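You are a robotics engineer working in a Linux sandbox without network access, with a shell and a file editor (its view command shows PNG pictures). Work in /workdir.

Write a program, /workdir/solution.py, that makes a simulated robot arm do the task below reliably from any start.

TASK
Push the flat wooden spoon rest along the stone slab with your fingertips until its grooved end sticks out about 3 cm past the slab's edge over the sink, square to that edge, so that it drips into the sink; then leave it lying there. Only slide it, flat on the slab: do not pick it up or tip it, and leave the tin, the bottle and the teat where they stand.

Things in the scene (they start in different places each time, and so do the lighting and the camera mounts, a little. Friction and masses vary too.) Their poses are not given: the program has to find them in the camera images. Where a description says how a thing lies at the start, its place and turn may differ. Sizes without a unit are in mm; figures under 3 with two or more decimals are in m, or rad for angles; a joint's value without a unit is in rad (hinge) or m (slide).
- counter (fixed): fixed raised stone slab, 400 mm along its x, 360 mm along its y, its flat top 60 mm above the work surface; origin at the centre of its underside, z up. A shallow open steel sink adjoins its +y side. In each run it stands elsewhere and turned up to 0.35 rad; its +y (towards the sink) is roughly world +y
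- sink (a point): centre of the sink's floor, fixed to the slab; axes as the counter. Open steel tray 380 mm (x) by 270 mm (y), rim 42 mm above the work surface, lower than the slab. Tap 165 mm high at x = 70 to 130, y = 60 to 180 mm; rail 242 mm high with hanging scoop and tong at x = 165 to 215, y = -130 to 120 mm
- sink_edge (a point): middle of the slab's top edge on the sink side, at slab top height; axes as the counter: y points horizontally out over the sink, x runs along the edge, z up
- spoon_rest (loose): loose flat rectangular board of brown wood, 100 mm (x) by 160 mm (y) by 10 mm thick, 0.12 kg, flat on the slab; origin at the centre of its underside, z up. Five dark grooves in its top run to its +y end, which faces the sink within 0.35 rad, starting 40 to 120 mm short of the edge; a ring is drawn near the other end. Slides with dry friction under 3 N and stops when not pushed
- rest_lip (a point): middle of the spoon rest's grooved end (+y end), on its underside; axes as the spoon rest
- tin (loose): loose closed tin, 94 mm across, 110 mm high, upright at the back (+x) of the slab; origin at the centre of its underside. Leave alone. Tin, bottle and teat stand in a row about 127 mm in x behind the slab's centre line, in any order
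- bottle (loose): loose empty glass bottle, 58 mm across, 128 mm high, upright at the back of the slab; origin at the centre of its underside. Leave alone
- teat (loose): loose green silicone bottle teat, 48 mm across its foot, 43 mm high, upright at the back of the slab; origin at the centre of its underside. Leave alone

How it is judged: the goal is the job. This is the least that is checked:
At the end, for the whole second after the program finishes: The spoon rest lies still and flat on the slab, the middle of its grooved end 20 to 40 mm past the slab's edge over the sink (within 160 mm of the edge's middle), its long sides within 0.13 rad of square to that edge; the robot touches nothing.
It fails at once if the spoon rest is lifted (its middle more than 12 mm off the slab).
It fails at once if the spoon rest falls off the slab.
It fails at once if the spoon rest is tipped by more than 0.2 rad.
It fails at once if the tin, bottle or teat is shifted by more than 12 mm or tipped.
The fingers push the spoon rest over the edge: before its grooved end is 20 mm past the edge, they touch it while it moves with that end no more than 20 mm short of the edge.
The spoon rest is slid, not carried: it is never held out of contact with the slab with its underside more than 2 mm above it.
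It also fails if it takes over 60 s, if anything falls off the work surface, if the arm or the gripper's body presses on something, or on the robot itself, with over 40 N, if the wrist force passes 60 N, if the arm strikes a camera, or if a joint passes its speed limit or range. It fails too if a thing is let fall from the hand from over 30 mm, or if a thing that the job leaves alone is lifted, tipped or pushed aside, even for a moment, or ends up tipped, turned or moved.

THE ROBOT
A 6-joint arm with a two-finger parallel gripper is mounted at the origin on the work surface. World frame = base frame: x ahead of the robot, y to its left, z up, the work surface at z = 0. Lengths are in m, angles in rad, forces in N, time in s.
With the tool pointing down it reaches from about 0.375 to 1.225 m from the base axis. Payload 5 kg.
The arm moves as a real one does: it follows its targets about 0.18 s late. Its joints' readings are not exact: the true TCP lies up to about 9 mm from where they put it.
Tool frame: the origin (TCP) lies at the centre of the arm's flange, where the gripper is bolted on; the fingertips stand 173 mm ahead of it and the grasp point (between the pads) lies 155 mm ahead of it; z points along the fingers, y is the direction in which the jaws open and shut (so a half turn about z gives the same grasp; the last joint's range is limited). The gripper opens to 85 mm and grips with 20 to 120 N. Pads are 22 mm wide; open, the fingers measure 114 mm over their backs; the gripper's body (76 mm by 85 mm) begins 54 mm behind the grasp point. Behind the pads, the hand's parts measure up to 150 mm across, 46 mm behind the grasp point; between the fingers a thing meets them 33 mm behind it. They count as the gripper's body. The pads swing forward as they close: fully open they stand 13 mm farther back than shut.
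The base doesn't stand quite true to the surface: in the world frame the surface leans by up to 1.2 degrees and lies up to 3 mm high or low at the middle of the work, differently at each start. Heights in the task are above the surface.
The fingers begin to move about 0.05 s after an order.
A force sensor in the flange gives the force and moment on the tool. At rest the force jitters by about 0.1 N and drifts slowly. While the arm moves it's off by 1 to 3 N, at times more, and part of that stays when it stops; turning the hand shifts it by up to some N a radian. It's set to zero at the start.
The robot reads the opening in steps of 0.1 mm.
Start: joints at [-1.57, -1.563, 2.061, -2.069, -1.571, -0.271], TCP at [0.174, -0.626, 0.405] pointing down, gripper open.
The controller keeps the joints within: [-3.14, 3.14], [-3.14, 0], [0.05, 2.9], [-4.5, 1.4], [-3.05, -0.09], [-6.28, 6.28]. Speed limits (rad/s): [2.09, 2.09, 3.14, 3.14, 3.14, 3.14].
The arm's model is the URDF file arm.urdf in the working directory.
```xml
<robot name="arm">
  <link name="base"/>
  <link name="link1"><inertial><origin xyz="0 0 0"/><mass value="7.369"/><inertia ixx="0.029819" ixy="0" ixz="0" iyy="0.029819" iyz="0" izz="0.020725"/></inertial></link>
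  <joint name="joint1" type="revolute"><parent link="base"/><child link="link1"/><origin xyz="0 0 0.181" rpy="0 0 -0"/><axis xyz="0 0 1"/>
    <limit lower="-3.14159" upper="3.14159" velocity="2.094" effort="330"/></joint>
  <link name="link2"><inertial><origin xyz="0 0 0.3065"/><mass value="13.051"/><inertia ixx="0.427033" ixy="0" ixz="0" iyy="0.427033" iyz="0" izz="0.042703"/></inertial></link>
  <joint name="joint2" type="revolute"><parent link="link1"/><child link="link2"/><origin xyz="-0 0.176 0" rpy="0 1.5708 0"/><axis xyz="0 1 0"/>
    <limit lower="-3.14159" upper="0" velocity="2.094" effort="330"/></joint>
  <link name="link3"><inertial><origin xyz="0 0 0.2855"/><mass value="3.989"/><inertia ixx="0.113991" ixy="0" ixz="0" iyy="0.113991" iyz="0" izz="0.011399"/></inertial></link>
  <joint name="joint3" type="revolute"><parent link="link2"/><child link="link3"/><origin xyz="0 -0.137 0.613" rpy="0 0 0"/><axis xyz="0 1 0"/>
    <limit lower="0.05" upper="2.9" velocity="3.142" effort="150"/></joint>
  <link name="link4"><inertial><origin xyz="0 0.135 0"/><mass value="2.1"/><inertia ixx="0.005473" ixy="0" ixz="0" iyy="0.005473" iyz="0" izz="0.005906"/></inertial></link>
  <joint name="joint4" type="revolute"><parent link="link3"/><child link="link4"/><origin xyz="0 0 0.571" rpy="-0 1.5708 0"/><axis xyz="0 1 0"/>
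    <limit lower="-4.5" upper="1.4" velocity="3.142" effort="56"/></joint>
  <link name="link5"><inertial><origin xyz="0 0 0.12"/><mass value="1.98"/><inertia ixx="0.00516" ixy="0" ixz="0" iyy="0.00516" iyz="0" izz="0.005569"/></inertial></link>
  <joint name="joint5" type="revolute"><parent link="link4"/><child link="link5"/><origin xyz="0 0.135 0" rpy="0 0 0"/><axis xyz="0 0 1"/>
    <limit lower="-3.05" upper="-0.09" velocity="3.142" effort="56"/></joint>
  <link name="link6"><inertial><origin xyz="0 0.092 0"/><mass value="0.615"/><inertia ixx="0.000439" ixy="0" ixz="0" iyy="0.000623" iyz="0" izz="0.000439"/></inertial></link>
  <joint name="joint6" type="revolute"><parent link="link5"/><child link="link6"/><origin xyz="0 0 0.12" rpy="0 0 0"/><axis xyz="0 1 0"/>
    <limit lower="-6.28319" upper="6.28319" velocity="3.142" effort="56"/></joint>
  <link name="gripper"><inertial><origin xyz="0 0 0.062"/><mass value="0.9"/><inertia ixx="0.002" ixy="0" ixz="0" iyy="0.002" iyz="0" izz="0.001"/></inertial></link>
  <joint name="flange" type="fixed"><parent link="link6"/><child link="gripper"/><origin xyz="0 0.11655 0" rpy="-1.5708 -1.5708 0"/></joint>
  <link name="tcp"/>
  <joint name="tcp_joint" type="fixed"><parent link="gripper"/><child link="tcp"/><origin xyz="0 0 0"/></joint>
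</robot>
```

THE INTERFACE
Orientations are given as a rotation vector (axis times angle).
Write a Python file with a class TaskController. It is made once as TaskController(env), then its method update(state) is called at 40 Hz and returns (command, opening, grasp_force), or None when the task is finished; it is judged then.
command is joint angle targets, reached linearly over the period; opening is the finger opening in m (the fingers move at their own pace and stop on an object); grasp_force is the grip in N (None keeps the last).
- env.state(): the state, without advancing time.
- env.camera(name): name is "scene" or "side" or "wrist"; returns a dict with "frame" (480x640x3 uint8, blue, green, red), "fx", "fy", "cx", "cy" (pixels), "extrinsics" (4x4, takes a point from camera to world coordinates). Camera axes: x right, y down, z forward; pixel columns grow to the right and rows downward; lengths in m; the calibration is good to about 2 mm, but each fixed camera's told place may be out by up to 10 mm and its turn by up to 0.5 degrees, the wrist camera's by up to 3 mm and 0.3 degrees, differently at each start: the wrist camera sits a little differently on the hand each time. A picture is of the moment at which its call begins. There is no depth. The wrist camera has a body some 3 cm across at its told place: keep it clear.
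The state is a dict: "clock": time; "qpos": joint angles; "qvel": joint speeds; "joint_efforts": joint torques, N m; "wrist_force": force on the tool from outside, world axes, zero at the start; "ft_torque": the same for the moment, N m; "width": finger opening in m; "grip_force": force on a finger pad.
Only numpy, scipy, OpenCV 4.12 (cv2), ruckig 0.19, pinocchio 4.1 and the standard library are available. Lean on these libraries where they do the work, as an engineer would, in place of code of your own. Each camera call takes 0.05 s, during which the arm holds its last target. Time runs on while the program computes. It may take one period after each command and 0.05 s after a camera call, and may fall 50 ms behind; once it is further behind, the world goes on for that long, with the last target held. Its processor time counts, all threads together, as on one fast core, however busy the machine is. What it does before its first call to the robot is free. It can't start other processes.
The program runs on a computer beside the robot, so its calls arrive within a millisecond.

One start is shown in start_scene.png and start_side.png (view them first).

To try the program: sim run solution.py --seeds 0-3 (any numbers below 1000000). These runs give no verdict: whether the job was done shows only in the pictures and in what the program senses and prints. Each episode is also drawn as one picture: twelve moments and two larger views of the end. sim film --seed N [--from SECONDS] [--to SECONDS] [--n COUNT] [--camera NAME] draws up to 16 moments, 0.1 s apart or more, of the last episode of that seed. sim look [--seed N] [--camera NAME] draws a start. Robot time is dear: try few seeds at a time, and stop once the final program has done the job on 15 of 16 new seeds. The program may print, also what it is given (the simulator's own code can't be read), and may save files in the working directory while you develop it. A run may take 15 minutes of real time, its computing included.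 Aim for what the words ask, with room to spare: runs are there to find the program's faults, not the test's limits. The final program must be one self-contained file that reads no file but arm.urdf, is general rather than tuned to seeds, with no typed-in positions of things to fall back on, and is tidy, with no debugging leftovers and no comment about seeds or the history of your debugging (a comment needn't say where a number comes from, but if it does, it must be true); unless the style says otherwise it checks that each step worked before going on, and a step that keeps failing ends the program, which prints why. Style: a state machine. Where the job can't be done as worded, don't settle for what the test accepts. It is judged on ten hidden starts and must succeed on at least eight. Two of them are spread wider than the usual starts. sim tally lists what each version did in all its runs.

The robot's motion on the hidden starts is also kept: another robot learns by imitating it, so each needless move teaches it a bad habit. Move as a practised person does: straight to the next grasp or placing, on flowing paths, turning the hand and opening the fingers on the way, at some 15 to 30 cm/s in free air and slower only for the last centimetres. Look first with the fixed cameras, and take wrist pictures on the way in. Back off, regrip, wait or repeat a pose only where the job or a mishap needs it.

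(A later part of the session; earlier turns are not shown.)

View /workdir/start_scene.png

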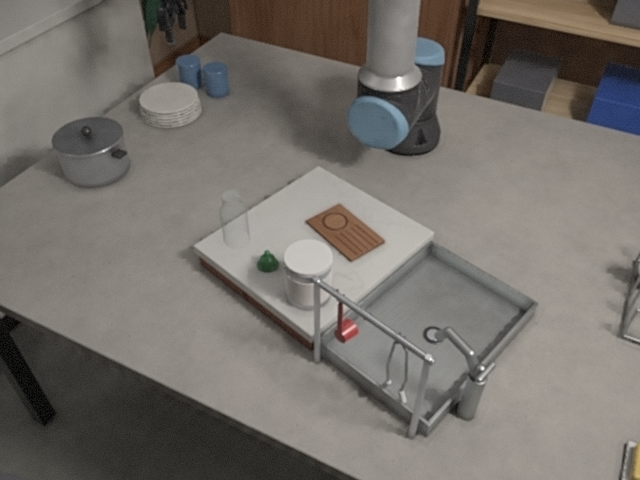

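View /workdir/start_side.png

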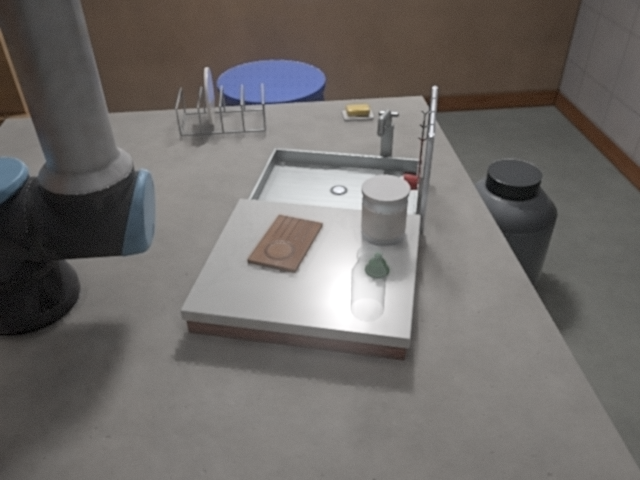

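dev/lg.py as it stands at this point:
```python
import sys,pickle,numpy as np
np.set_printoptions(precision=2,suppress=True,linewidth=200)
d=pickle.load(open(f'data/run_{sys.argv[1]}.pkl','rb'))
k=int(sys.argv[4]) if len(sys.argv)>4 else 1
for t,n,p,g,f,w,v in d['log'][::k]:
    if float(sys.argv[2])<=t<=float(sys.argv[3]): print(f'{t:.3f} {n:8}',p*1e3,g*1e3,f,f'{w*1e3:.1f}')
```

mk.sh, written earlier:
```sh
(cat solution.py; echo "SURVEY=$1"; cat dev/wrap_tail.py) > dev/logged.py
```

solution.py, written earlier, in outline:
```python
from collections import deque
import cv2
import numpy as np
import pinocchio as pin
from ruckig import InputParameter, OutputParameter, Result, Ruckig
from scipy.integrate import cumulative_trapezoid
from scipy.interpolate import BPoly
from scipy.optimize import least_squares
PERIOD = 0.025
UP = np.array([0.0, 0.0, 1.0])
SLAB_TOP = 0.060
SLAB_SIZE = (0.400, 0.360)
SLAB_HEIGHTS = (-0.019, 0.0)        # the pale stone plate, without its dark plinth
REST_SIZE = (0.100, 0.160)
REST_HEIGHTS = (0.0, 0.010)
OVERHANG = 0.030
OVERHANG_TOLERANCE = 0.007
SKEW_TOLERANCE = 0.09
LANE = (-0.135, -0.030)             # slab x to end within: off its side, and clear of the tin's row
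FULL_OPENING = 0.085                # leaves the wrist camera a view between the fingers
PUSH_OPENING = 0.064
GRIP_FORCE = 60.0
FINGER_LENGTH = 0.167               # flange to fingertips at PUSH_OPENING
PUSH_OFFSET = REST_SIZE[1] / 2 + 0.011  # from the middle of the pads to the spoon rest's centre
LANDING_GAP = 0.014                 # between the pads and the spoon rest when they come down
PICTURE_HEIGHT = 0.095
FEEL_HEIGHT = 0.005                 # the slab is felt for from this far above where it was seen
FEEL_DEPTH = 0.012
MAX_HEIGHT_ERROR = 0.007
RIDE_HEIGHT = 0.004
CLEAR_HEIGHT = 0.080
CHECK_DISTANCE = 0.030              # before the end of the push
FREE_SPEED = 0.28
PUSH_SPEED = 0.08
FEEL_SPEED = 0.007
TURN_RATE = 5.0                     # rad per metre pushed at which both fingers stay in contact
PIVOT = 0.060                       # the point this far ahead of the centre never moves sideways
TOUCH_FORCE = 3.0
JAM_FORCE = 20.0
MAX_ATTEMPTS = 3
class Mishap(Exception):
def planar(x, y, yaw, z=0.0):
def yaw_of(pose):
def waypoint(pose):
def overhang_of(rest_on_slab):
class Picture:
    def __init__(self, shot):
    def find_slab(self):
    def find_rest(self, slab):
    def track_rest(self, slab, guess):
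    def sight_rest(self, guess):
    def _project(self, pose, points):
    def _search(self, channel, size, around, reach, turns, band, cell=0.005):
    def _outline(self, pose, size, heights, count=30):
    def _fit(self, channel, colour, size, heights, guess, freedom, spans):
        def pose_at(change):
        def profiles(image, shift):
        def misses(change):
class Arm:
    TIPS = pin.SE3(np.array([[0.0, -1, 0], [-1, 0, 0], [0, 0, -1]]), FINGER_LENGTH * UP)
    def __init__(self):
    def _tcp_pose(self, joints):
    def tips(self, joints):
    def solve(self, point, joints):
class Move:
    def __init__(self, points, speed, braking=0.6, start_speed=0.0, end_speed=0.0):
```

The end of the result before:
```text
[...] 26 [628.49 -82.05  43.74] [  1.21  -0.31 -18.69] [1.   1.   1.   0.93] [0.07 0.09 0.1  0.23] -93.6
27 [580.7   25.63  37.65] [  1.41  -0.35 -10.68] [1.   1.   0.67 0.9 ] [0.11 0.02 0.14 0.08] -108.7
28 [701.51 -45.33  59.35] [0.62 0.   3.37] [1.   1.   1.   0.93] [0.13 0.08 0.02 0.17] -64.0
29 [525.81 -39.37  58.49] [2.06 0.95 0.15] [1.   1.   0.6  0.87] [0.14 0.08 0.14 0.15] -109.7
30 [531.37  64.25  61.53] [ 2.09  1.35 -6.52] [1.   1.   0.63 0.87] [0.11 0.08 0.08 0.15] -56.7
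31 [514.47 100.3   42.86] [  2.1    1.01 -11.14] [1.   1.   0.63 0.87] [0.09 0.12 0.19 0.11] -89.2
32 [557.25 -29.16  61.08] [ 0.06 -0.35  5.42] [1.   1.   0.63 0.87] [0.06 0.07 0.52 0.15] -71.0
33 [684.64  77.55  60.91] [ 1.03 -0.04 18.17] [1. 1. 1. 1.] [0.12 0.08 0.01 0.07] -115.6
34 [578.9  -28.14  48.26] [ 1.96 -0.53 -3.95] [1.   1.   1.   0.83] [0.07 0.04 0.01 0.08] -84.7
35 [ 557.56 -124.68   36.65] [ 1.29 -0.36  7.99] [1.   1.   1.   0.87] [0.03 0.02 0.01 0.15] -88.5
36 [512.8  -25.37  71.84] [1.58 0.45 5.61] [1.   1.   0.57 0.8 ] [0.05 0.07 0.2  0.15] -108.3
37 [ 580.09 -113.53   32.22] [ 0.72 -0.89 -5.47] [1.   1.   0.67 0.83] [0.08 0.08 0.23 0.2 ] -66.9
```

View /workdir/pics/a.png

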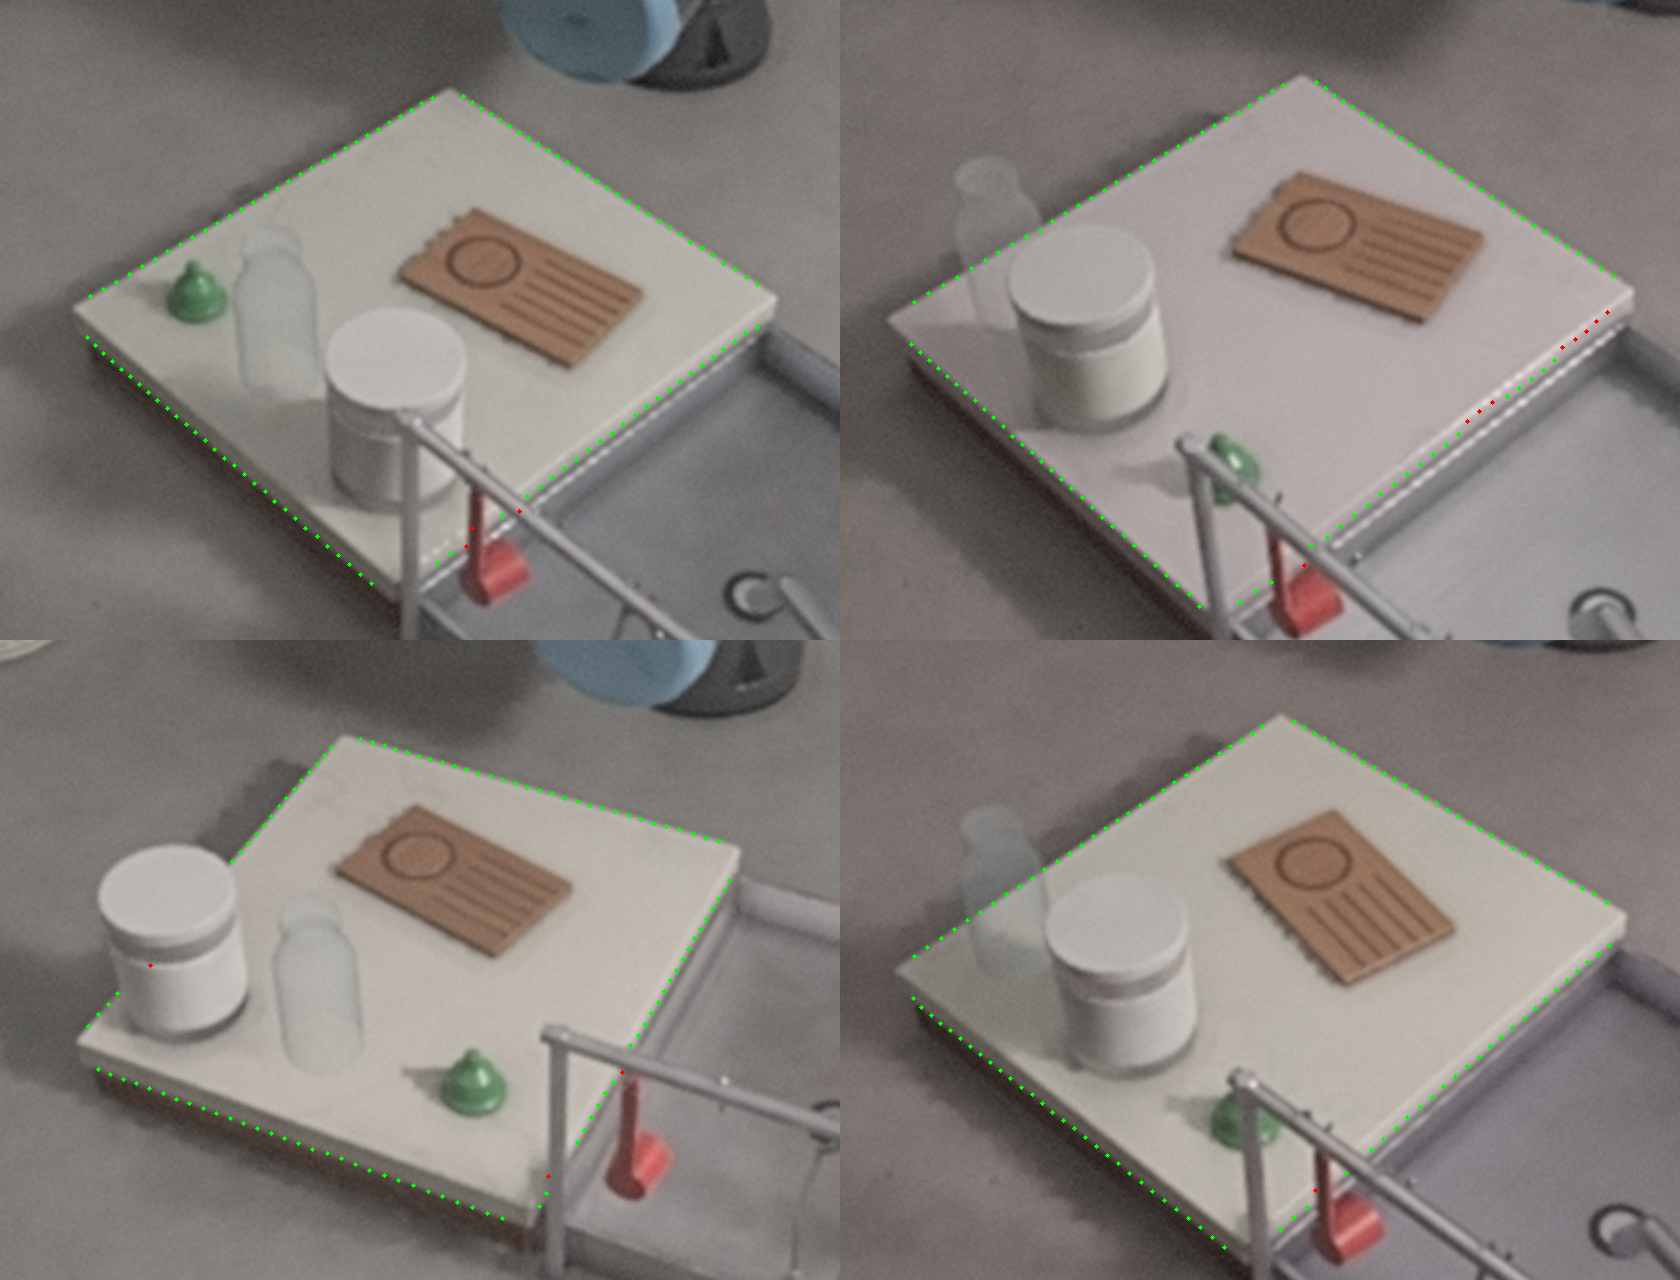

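```bash
cd /workdir; sh dev/mk.sh 1; sim run dev/logged.py --seeds 0-3
```

```text
seed 0: ran (13.22 s)
  peaks (forces smoothed over 0.04 s; joint_speed as a share of its limit): {'wrist_N': 16.63, 'joint_speed': 0.3}
  printed:
    0.00 end look cpu 90 slab [ 485.9   -9.4   69.5 -349.8] rest [-62.3  41.9  -0.  155.8]
    2.75 end reach cpu 39 slab [ 499.6  -14.7   66.7 -332.6] rest [-62.3  41.9  -0.  155.8]
    3.70 end lower cpu 0 slab [ 499.6  -14.7   66.7 -332.6] rest [-62.3  41.9  -0.  155.8]
    4.55 end touch cpu 2 slab [ 499.6  -14.7   67.  -332.6] rest [-62.3  41.9  -0.  155.8]
    5.75 end push cpu 15 slab [ 499.6  -14.7   67.  -332.6] rest [-62.3  41.9  -0.  155.8]
    attempt 1 failed: the spoon rest stopped short
    6.50 end finish cpu 18 slab [ 499.6  -14.7   67.  -332.6] rest [-62.3  41.9  -0.  155.8]
    7.45 end withdraw cpu 0 slab [ 499.6  -14.7   67.  -332.6] rest [-62.3  41.9  -0.  155.8]
    7.47 end retry cpu 0 slab [ 499.6  -14.7   67.  -332.6] rest [-62.3  41.9  -0.  155.8]
    done: the spoon rest overhangs by 23.9 mm, +0.013 rad off square
    7.50 end look cpu 19 slab [ 499.6  -14.7   67.  -332.6] rest [-76.3 123.9   0.   12.6]
    SURVEY slab height at end vs plane: -1.6 mm tilt [1.39 1.12]
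    log 83e017
seed 1: ran (13.5 s)
  peaks (forces smoothed over 0.04 s; joint_speed as a share of its limit): {'wrist_N': 16.39, 'joint_speed': 0.26}
  printed:
    0.00 end look cpu 88 slab [692.9  88.7  50.2 314.5] rest [-80.5  13.4   0.  -63.1]
    3.27 end reach cpu 36 slab [695.7  85.1  61.2 313.8] rest [-80.5  13.4   0.  -63.1]
    4.12 end lower cpu 0 slab [695.7  85.1  61.2 313.8] rest [-80.5  13.4   0.  -63.1]
    4.67 end touch cpu 0 slab [695.8  85.1  63.6 313.8] rest [-80.5  13.4   0.  -63.1]
    6.17 end push cpu 16 slab [695.8  85.1  63.6 313.8] rest [-80.5  13.4   0.  -63.1]
    6.95 end finish cpu 16 slab [695.8  85.1  63.6 313.8] rest [-76.1 129.1   0.   33. ]
    7.88 end withdraw cpu 0 slab [695.8  85.1  63.6 313.8] rest [-76.1 129.1   0.   33. ]
    done: the spoon rest overhangs by 30.6 mm, +0.009 rad off square
    7.90 end confirm cpu 15 slab [695.8  85.1  63.6 313.8] rest [-76.1 129.1   0.   33. ]
    SURVEY slab height at end vs plane: -0.7 mm tilt [0.57 1.22]
    log 8a9b48
seed 2: ran (12.97 s)
  peaks (forces smoothed over 0.04 s; joint_speed as a share of its limit): {'wrist_N': 19.0, 'joint_speed': 0.33}
  printed:
    0.00 end look cpu 76 slab [ 554.4   -4.1   50.4 -291.7] rest [ -68.7   31.    -0.  -312.4]
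    2.88 end reach cpu 32 slab [ 561.7  -16.2   60.3 -288.7] rest [ -68.7   31.    -0.  -312.4]
    3.73 end lower cpu 0 slab [ 561.7  -16.2   60.3 -288.7] rest [ -68.7   31.    -0.  -312.4]
    4.15 end touch cpu 0 slab [ 561.7  -16.3   63.6 -288.7] rest [ -68.7   31.    -0.  -312.4]
    5.67 end push cpu 12 slab [ 561.7  -16.3   63.6 -288.7] rest [ -68.7   31.    -0.  -312.4]
    6.42 end finish cpu 17 slab [ 561.7  -16.3   63.6 -288.7] rest [-41.9 135.3   0.    5.3]
    7.35 end withdraw cpu 0 slab [ 561.7  -16.3   63.6 -288.7] rest [-41.9 135.3   0.    5.3]
    done: the spoon rest overhangs by 35.2 mm, +0.007 rad off square
    7.38 end confirm cpu 13 slab [ 561.7  -16.3   63.6 -288.7] rest [-41.9 135.3   0.    5.3]
    SURVEY slab height at end vs plane: -0.8 mm tilt [1.74 0.45]
    log e0c025
seed 3: ran (9.57 s)
  peaks (forces smoothed over 0.04 s; joint_speed as a share of its limit): {'wrist_N': 16.69, 'joint_speed': 0.3}
  printed:
    0.00 end look cpu 71 slab [513.5  25.5  52.2  54.3] rest [ -89.    13.    -0.  -232.9]
    attempt 1 failed: the wrist camera did not see the spoon rest's near end
    2.73 end reach cpu 31 slab [513.5  25.5  52.2  54.3] rest [ -89.    13.    -0.  -232.9]
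    2.80 end withdraw cpu 0 slab [513.5  25.5  52.2  54.3] rest [ -89.    13.    -0.  -232.9]
    2.83 end retry cpu 0 slab [513.5  25.5  52.2  54.3] rest [ -89.    13.    -0.  -232.9]
    2.85 end look cpu 25 slab [513.5  25.5  52.2  54.3] rest [ -89.1   12.9    0.  -230.5]
    attempt 2 failed: the wrist camera did not see the spoon rest's near end
    3.50 end reach cpu 27 slab [513.5  25.5  52.2  54.3] rest [ -89.1   12.9    0.  -230.5]
    3.58 end withdraw cpu 0 slab [513.5  25.5  52.2  54.3] rest [ -89.1   12.9    0.  -230.5]
    3.60 end retry cpu 0 slab [513.5  25.5  52.2  54.3] rest [ -89.1   12.9    0.  -230.5]
    3.62 end look cpu 31 slab [513.5  25.5  52.2  54.3] rest [ -89.    12.7    0.  -232.8]
    attempt 3 failed: the wrist camera did not see the spoon rest's near end
    4.28 end reach cpu 26 slab [513.5  25.5  52.2  54.3] rest [ -89.    12.7    0.  -232.8]
    4.35 end withdraw cpu 0 slab [513.5  25.5  52.2  54.3] rest [ -89.    12.7    0.  -232.8]
    giving up: the wrist camera did not see the spoon rest's near end; the wrist camera did not see the spoon rest's near end; the wrist camera did not see the spoon rest's near end
    4.38 end retry cpu 0 slab [513.5  25.5  52.2  54.3] rest [ -89.    12.7    0.  -232.8]
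    SURVEY slab height at end vs plane: 2.1 mm tilt [ 0.55 -0.8 ]
    log 030e5b
seed 0 drawn, picture: /workdir/pics/film_14_0.png
seed 1 drawn, picture: /workdir/pics/film_14_1.png
seed 2 drawn, picture: /workdir/pics/film_14_2.png
seed 3 drawn, picture: /workdir/pics/film_14_3.png
4 run
```

```bash
cd /workdir; cat >> dev/wrap_tail.py <<'E'
_fit0=Picture._fit
FITS=[]
def _fit(self,ch,col,size,h,guess,freedom,spans):
    r=_fit0(self,ch,col,size,h,guess,freedom,spans); FITS.append((self.camera.homogeneous.copy(),guess.homogeneous.copy())); return r
E
cat > dev/rv.py <<'E'
import sys,pickle,glob; sys.path.insert(0,'.')
from solution import *
np.set_printoptions(precision=2,suppress=True,linewidth=200)
def draw(p,s,z,box=None):
    e,f,m=p.dbg
    im=cv2.resize(s['frame'],None,fx=z,fy=z,interpolation=cv2.INTER_CUBIC)
    for q,a,b in zip(e,f,m):
        if a: cv2.circle(im,tuple(np.round((q+.5)*z-.5).astype(int)),2,(0,255,0) if abs(b)<1 else (0,0,255),-1)
    c=(np.median(e,0)*z).astype(int)
    im=cv2.copyMakeBorder(im,240,240,240,240,0)
    return im[c[1]:c[1]+480,c[0]:c[0]+480]
R=[]
for h in sys.argv[1:]:
    d=pickle.load(open(f'data/run_{h}.pkl','rb')); sh=d['shots']
    p=Picture(sh[0][1]); sl=p.find_slab(); r=p.find_rest(sl); row=[]
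    p=Picture(sh[1][1])
    try: w=p.sight_rest(sl*r)
    except Mishap as e: print(e); w=sl*r
    e,f,m=p.dbg
    print(h,'wrist',waypoint(w)*1e3,waypoint(sl*r)*1e3,(f&(abs(m)<2)).reshape(4,-1).mean(1)); row.append(draw(p,sh[1][1],1.5))
    for n,s in [x for x in sh[2:] if x[0]=='scene'][:2]:
        p=Picture(s); q=p.find_rest(sl); e,f,m=p.dbg; print('   ',waypoint(q)*1e3,overhang_of(q)*1e3,np.median(m.reshape(4,-1),1)); row.append(draw(p,s,4))
    row.append(sh[-1][1]['frame'][:,80:560])
    R.append(np.hstack(row))
cv2.imwrite('pics/a.png',np.vstack(R))
E
python3 dev/rv.py 83e017 8a9b48 e0c025 030e5b; python3 dev/lg.py 83e017 4.4 6.7
```

View /workdir/pics/a.png

```text
83e017 wrist [ 454.46   45.2    68.96 -176.75] [ 441.75   51.2    71.71 -193.98] [0.67 0.1  1.   0.  ]
    [-74.94  87.91   0.    27.38] -12.11929706335546 [ 0.23  0.28  0.01 -0.01]
    [-76.23 122.76   0.    15.72] 22.749270959336208 [0.28 0.45 1.13 0.25]
8a9b48 wrist [615.04  73.07  63.05 250.71] [612.19  76.64  52.04 251.38] [0.87 0.53 1.   0.  ]
    [-75.88  86.87   0.    10.32] -13.131903289632124 [ 0.57  0.53 -0.23  0.03]
    [-76.04 129.1    0.    34.62] 29.056647809217516 [ 0.56  0.56 -0.95 -0.17]
e0c025 wrist [ 504.71   33.11   61.81 -600.99] [ 497.49   45.37   51.88 -604.01] [0.87 0.53 1.   0.  ]
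    [-42.51  88.55  -0.   -12.43] -11.45169101382279 [ 0.52  0.48 -0.48 -0.24]
    [-41.91 135.26   0.     5.75] 35.26083131181862 [ 0.54  0.49 -2.02 -0.2 ]
the wrist camera did not see the spoon rest's near end
030e5b wrist [ 423.91   33.68   51.06 -178.64] [ 423.91   33.68   51.06 -178.64] [0.67 0.53 0.   0.  ]
    [ -89.07   12.9     0.   -230.49] -89.21156381680933 [0.76 0.49 0.23 0.02]
    [ -89.     12.72    0.   -232.79] -89.43662028623197 [ 0.75  0.5   0.01 -0.02]
4.400 touch    [ 435.96  -58.12   67.45 -176.76] [ 435.96  -58.12   66.05 -176.75] [ 2.83 -1.27 -0.07] 64.0
4.425 touch    [ 435.96  -58.12   67.28 -176.76] [ 435.96  -58.12   65.87 -176.75] [ 3.14 -1.33 -0.29] 64.0
4.450 touch    [ 435.96  -58.12   67.09 -176.75] [ 435.96  -58.12   65.7  -176.75] [ 3.49 -1.18 -0.47] 64.0
4.475 touch    [ 435.96  -58.12   66.92 -176.75] [ 435.96  -58.12   65.52 -176.75] [ 3.64 -0.91 -0.47] 64.0
4.500 touch    [ 435.96  -58.12   66.74 -176.75] [ 435.96  -58.12   65.35 -176.75] [ 3.68 -1.47 -0.03] 64.0
4.525 touch    [ 435.96  -58.12   66.57 -176.75] [ 435.96  -58.12   65.17 -176.75] [ 3.45 -1.05  0.03] 64.0
4.550 touch    [ 435.99  -58.14   66.42 -176.76] [ 435.99  -58.12   70.42 -176.76] [1.79 0.11 7.05] 64.0
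4.575 push     [ 436.08  -58.18   66.33 -176.73] [ 436.01  -58.02   70.42 -176.76] [-2.55  1.88 13.83] 64.0
4.600 push     [ 436.16  -58.2    66.27 -176.68] [ 436.05  -57.79   70.43 -176.76] [-5.39  3.57 20.24] 64.0
4.625 push     [ 436.14  -58.19   66.4  -176.67] [ 436.11  -57.44   70.44 -176.76] [-4.41  1.9  11.58] 64.0
4.650 push     [ 435.98  -58.11   66.71 -176.7 ] [ 436.2   -56.97   70.45 -176.76] [ 3.45 -1.38 -0.94] 64.0
4.675 push     [ 435.93  -58.05   67.22 -176.72] [ 436.31  -56.38   70.47 -176.76] [ 3.08 -1.65 -0.61] 64.0
4.700 push     [ 435.95  -58.     67.79 -176.74] [ 436.44  -55.66   70.49 -176.76] [ 3.04 -1.65  0.22] 64.0
4.725 push     [ 436.    -57.91   68.33 -176.75] [ 436.59  -54.82   70.51 -176.76] [ 3.64 -1.51 -0.04] 64.0
4.750 push     [ 436.07  -57.75   68.8  -176.75] [ 436.77  -53.86   70.54 -176.76] [ 3.26 -2.37  0.43] 64.0
4.775 push     [ 436.14  -57.51   69.18 -176.77] [ 436.96  -52.77   70.57 -176.76] [ 3.03 -2.31 -0.05] 64.0
4.800 push     [ 436.21  -57.18   69.49 -176.79] [ 437.18  -51.56   70.6  -176.76] [ 3.25 -1.78 -0.61] 64.0
4.825 push     [ 436.29  -56.74   69.73 -176.8 ] [ 437.42  -50.23   70.64 -176.76] [ 3.24 -1.75 -0.7 ] 64.0
4.850 push     [ 436.4   -56.2    69.93 -176.81] [ 437.69  -48.78   70.68 -176.75] [ 3.46 -2.52 -0.6 ] 64.0
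4.875 push     [ 436.51  -55.56   70.08 -176.82] [ 437.98  -47.2    70.72 -176.75] [ 3.26 -2.38 -0.48] 64.0
4.900 push     [ 436.65  -54.81   70.21 -176.83] [ 438.28  -45.5    70.77 -176.75] [ 3.62 -2.   -0.27] 64.0
4.925 push     [ 436.8   -53.94   70.3  -176.85] [ 438.59  -43.67   70.82 -176.91] [ 3.46 -1.76 -0.19] 64.0
4.950 push     [ 436.99  -52.95   70.39 -176.84] [ 438.71  -41.71   70.87 -178.41] [ 3.58 -1.61 -0.52] 64.0
4.975 push     [ 437.2   -51.86   70.48 -176.86] [ 438.59  -39.72   70.93 -181.56] [ 3.22 -2.48 -0.69] 64.0
5.000 push     [ 437.42  -50.63   70.54 -176.87] [ 438.26  -37.75   71.   -186.13] [ 3.56 -2.32 -0.21] 64.0
5.025 push     [ 437.64  -49.28   70.6  -176.98] [ 437.74  -35.82   71.06 -191.9 ] [ 3.5  -2.03 -0.53] 64.0
5.050 push     [ 437.85  -47.83   70.66 -177.37] [ 437.16  -33.9    71.12 -198.1 ] [ 3.36 -2.28 -0.29] 64.0
5.075 push     [ 438.02  -46.27   70.72 -178.25] [ 436.6   -31.99   71.18 -204.3 ] [ 3.64 -2.73 -1.05] 64.0
5.100 push     [ 438.11  -44.64   70.8  -179.78] [ 436.05  -30.07   71.24 -210.51] [ 2.82 -1.67 -1.04] 64.0
5.125 push     [ 438.09  -42.92   70.86 -182.04] [ 435.51  -28.14   71.31 -216.73] [ 2.05 -2.15 -0.98] 64.0
5.150 push     [ 437.96  -41.14   70.91 -185.  ] [ 434.98  -26.21   71.37 -222.94] [ 1.75 -2.57 -1.42] 64.0
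5.175 push     [ 437.74  -39.32   70.96 -188.61] [ 434.46  -24.28   71.43 -229.16] [ 3.03 -3.58 -0.8 ] 64.0
5.200 push     [ 437.45  -37.48   71.01 -192.77] [ 433.95  -22.35   71.49 -235.38] [ 3.56 -2.96 -1.32] 64.0
5.225 push     [ 437.11  -35.62   71.08 -197.37] [ 433.45  -20.41   71.56 -241.61] [ 4.69 -2.82 -0.34] 64.0
5.250 push     [ 436.72  -33.74   71.13 -202.33] [ 432.97  -18.47   71.62 -247.84] [ 3.48 -3.97 -0.09] 64.0
5.275 push     [ 436.3   -31.85   71.19 -207.56] [ 432.5   -16.53   71.68 -254.07] [ 3.61 -2.91 -0.7 ] 64.0
5.300 push     [ 435.85  -29.95   71.25 -213.03] [ 432.04  -14.59   71.74 -260.3 ] [ 4.58 -2.21 -1.1 ] 64.0
5.325 push     [ 435.4   -28.04   71.32 -218.67] [ 431.59  -12.64   71.8  -266.54] [ 3.55 -1.94 -1.64] 64.0
5.350 push     [ 434.92  -26.12   71.37 -224.44] [ 431.15  -10.69   71.87 -272.78] [ 4.   -1.82  0.84] 64.0
5.375 push     [ 434.46  -24.19   71.44 -230.32] [ 430.72   -8.73   71.93 -279.02] [ 3.67 -1.63 -0.24] 64.0
5.400 push     [ 433.99  -22.27   71.5  -236.29] [ 430.31   -6.78   71.99 -285.26] [ 3.11 -1.45 -1.83] 64.0
5.425 push     [ 433.51  -20.33   71.55 -242.32] [ 429.91   -4.82   72.05 -291.5 ] [ 3.46 -2.24 -0.86] 64.0
5.450 push     [ 433.05  -18.4    71.62 -248.4 ] [ 429.52   -2.86   72.11 -297.75] [ 3.48 -2.29  0.03] 64.0
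5.475 push     [ 432.6   -16.46   71.69 -254.52] [ 429.14   -0.9    72.18 -303.99] [ 3.65 -2.28 -0.18] 64.0
5.500 push     [ 432.15  -14.52   71.74 -260.66] [ 428.78    1.07   72.24 -310.24] [ 3.06 -2.97 -0.63] 64.0
5.525 push     [ 431.71  -12.57   71.81 -266.82] [ 428.44    3.04   72.3  -316.38] [ 3.81 -2.95  0.55] 64.0
5.550 push     [ 431.28  -10.62   71.86 -273.  ] [ 428.23    5.03   72.36 -321.81] [ 4.03 -1.87  1.12] 64.0
5.575 push     [ 430.86   -8.67   71.93 -279.2 ] [ 428.2     7.02   72.42 -326.24] [ 3.7  -2.3   0.03] 64.0
5.600 push     [ 430.45   -6.71   71.99 -285.41] [ 428.35    9.02   72.48 -329.57] [ 3.65 -2.37  0.01] 64.0
5.625 push     [ 430.06   -4.76   72.05 -291.57] [ 428.69   10.99   72.53 -331.69] [ 3.56 -2.04 -0.44] 64.0
5.650 push     [ 429.71   -2.79   72.11 -297.56] [ 429.22   12.91   72.58 -332.53] [ 3.29 -2.48  0.36] 64.0
5.675 push     [ 429.41   -0.82   72.17 -303.28] [ 429.87   14.8    72.63 -332.56] [ 4.9  -2.6   0.34] 64.0
5.700 push     [ 429.19    1.16   72.22 -308.56] [ 430.52   16.69   72.68 -332.56] [ 3.96 -2.86 -0.01] 64.0
5.725 push     [ 429.08    3.13   72.28 -313.25] [ 431.18   18.58   72.73 -332.56] [ 4.97 -3.48  0.67] 64.0
5.750 push     [ 429.08    5.08   72.34 -317.27] [ 431.83   20.47   72.78 -332.56] [ 4.28 -3.16 -0.01] 64.0
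5.825 finish   [ 429.68   10.79   72.5  -325.32] [ 432.48   22.36   72.82 -332.56] [ 4.53 -2.75 -0.19] 64.0
5.850 finish   [ 429.95   12.39   72.55 -326.96] [ 433.14   24.25   72.87 -332.56] [ 4.62 -2.47 -0.61] 64.0
5.875 finish   [ 430.24   13.84   72.59 -328.19] [ 433.79   26.14   72.92 -332.56] [ 4.61 -3.32  0.19] 64.0
5.900 finish   [ 430.56   15.24   72.63 -329.17] [ 434.44   28.03   72.97 -332.56] [ 4.08 -3.99  0.34] 64.0
5.925 finish   [ 430.93   16.68   72.66 -329.94] [ 435.1    29.92   73.02 -332.56] [ 4.86 -2.96  0.57] 64.0
5.950 finish   [ 431.36   18.17   72.71 -330.57] [ 435.74   31.77   73.07 -332.56] [ 5.29 -3.04 -0.05] 64.0
5.975 finish   [ 431.82   19.74   72.74 -331.05] [ 436.34   33.52   73.11 -332.56] [ 4.48 -3.22  0.35] 64.0
6.000 finish   [ 432.34   21.36   72.79 -331.45] [ 436.91   35.15   73.15 -332.56] [ 5.31 -2.05  0.23] 64.0
6.025 finish   [ 432.88   23.04   72.82 -331.72] [ 437.43   36.66   73.19 -332.56] [ 4.17 -2.21  0.28] 64.0
6.050 finish   [ 433.44   24.75   72.84 -331.94] [ 437.91   38.05   73.23 -332.56] [ 4.15 -2.78 -0.18] 64.0
6.075 finish   [ 434.02   26.47   72.9  -332.11] [ 438.35   39.33   73.26 -332.56] [ 4.19 -1.94 -0.09] 64.0
6.100 finish   [ 434.6    28.18   72.95 -332.22] [ 438.75   40.48   73.29 -332.56] [ 4.59 -1.75 -0.02] 64.0
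6.125 finish   [ 435.18   29.86   73.01 -332.31] [ 439.11   41.52   73.32 -332.56] [ 4.15 -2.35 -0.32] 64.0
6.150 finish   [ 435.73   31.5    73.05 -332.36] [ 439.43   42.44   73.34 -332.56] [ 4.35 -2.35  0.06] 64.0
6.175 finish   [ 436.27   33.07   73.1  -332.4 ] [ 439.71   43.25   73.36 -332.56] [ 3.94 -2.72  0.67] 64.0
6.200 finish   [ 436.78   34.57   73.15 -332.42] [ 439.94   43.93   73.38 -332.56] [ 4.47 -2.66  0.04] 64.0
6.225 finish   [ 437.26   35.98   73.21 -332.44] [ 440.14   44.5    73.39 -332.56] [ 3.71 -3.57 -0.43] 64.0
6.250 finish   [ 437.72   37.3    73.25 -332.44] [ 440.29   44.94   73.4  -332.56] [ 3.66 -2.65 -0.29] 64.0
6.275 finish   [ 438.13   38.52   73.27 -332.45] [ 440.41   45.27   73.41 -332.56] [ 3.77 -2.37 -0.38] 64.0
6.300 finish   [ 438.51   39.63   73.29 -332.45] [ 440.48   45.49   73.42 -332.56] [ 3.62 -2.91 -0.29] 64.0
6.325 finish   [ 438.84   40.64   73.31 -332.46] [ 440.52   45.58   73.42 -332.56] [ 3.78 -2.85  0.47] 64.0
6.350 finish   [ 439.15   41.54   73.33 -332.45] [ 440.52   45.59   73.42 -332.56] [ 4.31 -2.34  0.21] 64.0
6.375 finish   [ 439.41   42.33   73.34 -332.45] [ 440.52   45.59   73.42 -332.56] [ 5.02 -2.33 -0.84] 64.0
6.400 finish   [ 439.64   43.     73.36 -332.46] [ 440.52   45.59   73.42 -332.56] [ 4.27 -2.64 -0.69] 64.0
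6.425 finish   [ 439.83   43.56   73.37 -332.44] [ 440.52   45.59   73.42 -332.56] [ 3.75 -2.6  -0.91] 64.0
6.450 finish   [ 439.98   44.02   73.38 -332.45] [ 440.52   45.59   73.42 -332.56] [ 4.21 -2.23 -0.41] 64.0
6.475 finish   [ 440.1    44.38   73.39 -332.45] [ 440.52   45.59   73.42 -332.56] [ 3.96 -1.99  0.11] 64.0
6.500 finish   [ 440.2    44.67   73.4  -332.45] [ 440.52   45.59   73.42 -332.56] [ 4.03 -2.4  -0.34] 64.0
6.575 withdraw [ 440.36   45.19   73.4  -332.48] [ 440.51   45.58   73.42 -332.56] [ 3.97 -2.7  -0.5 ] 64.0
6.600 withdraw [ 440.4    45.28   73.41 -332.49] [ 440.48   45.48   73.43 -332.56] [ 4.21 -2.84 -0.27] 64.0
6.625 withdraw [ 440.43   45.36   73.41 -332.5 ] [ 440.38   45.2    73.47 -332.56] [ 3.77 -2.59 -0.22] 64.0
6.650 withdraw [ 440.44   45.42   73.41 -332.51] [ 440.2    44.66   73.56 -332.56] [ 4.18 -2.67 -0.6 ] 64.0
6.675 withdraw [ 440.46   45.45   73.41 -332.52] [ 439.92   43.85   73.77 -332.56] [ 4.14 -2.45 -0.05] 64.0
6.700 withdraw [ 440.45   45.45   73.41 -332.53] [ 439.55   42.78   74.15 -332.56] [ 4.3  -2.34 -0.3 ] 64.0
```

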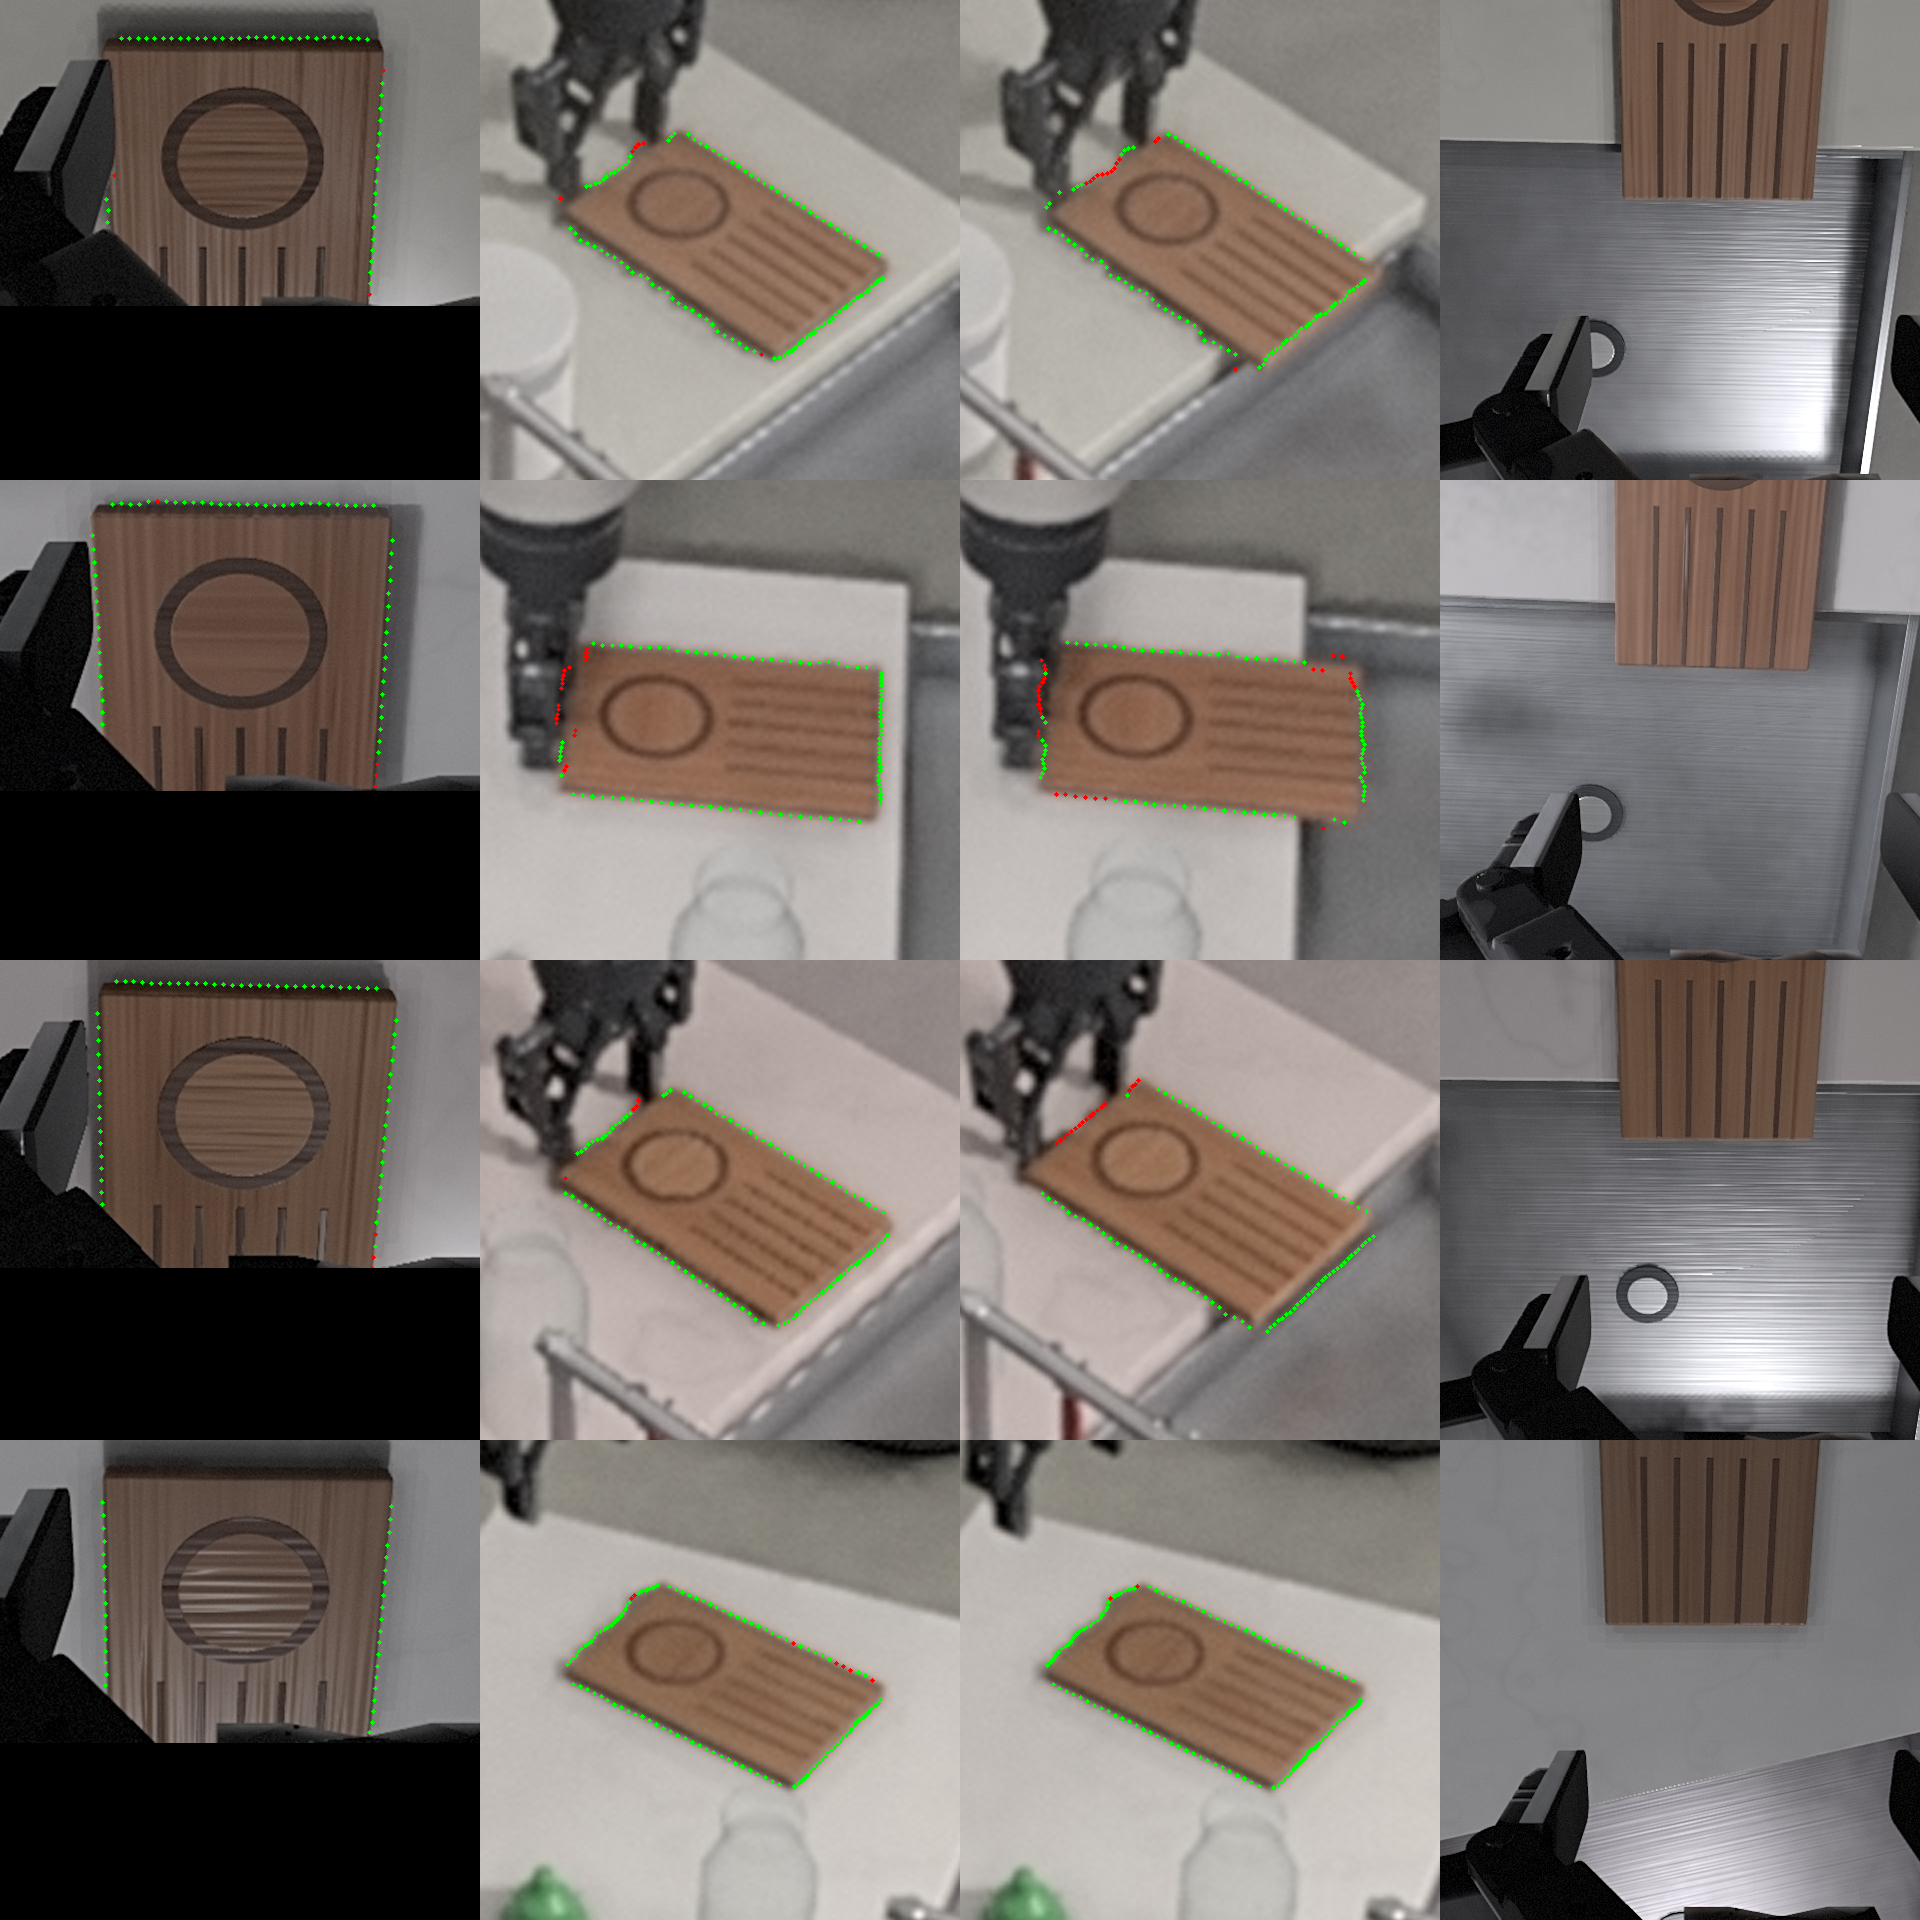

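```bash
cd /workdir; cat > dev/truth.py <<'E'
import sys,pickle,glob; sys.path.insert(0,'.')
from solution import *
np.set_printoptions(precision=2,suppress=True,linewidth=200)
def truth(d):
    s=d['shots'][-1][1]; p=Picture(s); ev=d['ev'][-1]
    g=pin.SE3(ev[2])*pin.SE3(ev[3])
    r,seen=p._fit(p.brownness,REST_SIZE,REST_HEIGHTS,g,(.03,.03,.01,0,0,.1),(.02,.008,.003)) if NEW else p._fit(p.brownness,None,REST_SIZE,REST_HEIGHTS,g,(.03,.03,.01,0,0,.1),(.02,.008,.003))
    xs=np.r_[np.linspace(-.095,-.065,8),np.linspace(.065,.095,8)]; ys=np.arange(.02,.08,.0002)
    X,Y=np.meshgrid(xs,ys,indexing='ij')
    px=p._project(r,np.stack([X.ravel(),Y.ravel(),0*X.ravel()],1)).reshape(*X.shape,2).astype('f4')
    v=cv2.remap(p.brightness,px,None,cv2.INTER_LINEAR)
    g=abs(v[:,6:]-v[:,:-6]); 
    e=np.array([ys[3:-3][i+np.argmax(row[i:i+8])] for row in g for i in [np.argmax(row>max(.05,.4*row.max()))]])
    from scipy.stats import theilslopes
    a,b=theilslopes(e,xs)[:2]
    return (0.08-b)*1e3,-a,np.median(abs(e-a*xs-b))*1e3
import inspect; NEW='colour' not in inspect.signature(Picture._fit).parameters
if __name__=='__main__':
  for h in sys.argv[1:]: print(h,'close-up overhang %.1f skew %.3f (resid %.1f)'%truth(pickle.load(open(f'data/run_{h}.pkl','rb'))))
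E
python3 dev/truth.py 83e017 8a9b48 e0c025
cat > dev/ch.py <<'E'
from truth import *
D=[pickle.load(open(f'data/run_{h}.pkl','rb')) for h in('83e017','8a9b48','e0c025','030e5b')]
def chan(s,name):
    b,g,r=cv2.split(cv2.GaussianBlur(s['frame'].astype('f4'),(0,0),.7))
    n=(r-b)/(r+b+30)
    return {'n':n,'n25':np.minimum(n,.25),'n20':np.minimum(n,.2),'mix':(r-1.3*b)/(r+b+150),'mix2':(r-1.5*b)/(r+b+30),'rb':(r-b)/200,'n10':(r-b)/(r+b+10),'sq':(r-b)/(r+30)}[name]
for name in('n','n25','n20','mix','rb','n10','sq'):
  print(name)
  for d in D:
    sl=pin.SE3(d['seen']); o=[]
    sc=[s for n,s in d['shots'] if n=='scene']
    for s in (sc[0],sc[1],sc[2],sc[-1]):
        p=Picture(s); g=p._search(p.brownness,REST_SIZE,sl,.17,np.arange(-.8,.81,.05),.025)
        r,seen=p._fit(chan(s,name),None,REST_SIZE,REST_HEIGHTS,g,(.03,.03,0,0,0,.2),(.025,.012,.006)); r=sl.actInv(r)
        e,f,m=p.dbg
        o.append('%6.1f %6.3f in%4.1f s%.2f'%(overhang_of(r)*1e3,yaw_of(r),np.median(m[f]),seen.min()))
    s=d['shots'][1][1]; p=Picture(s); g=sl*pin.SE3(d['ev'][0][3])
    r,seen=p._fit(chan(s,name),None,REST_SIZE,REST_HEIGHTS,g,(.03,.03,.01,0,0,.1),(.04,.015,.005))
    print('  ',' | '.join(o),waypoint(r)*1e3,seen)
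E
PYTHONPATH=dev python3 dev/ch.py
```

```text
83e017 close-up overhang 27.2 skew 0.009 (resid 0.4)
8a9b48 close-up overhang 30.4 skew 0.007 (resid 0.1)
e0c025 close-up overhang 28.5 skew 0.003 (resid 0.1)
Traceback (most recent call last):
  File "/workdir/dev/ch.py", line 1, in <module>
    from truth import *
  File "/workdir/dev/truth.py", line 2, in <module>
    from solution import *
  File "/workdir/solution.py", line 13, in <module>
    import cv2
ModuleNotFoundError: No module named 'cv2'
```

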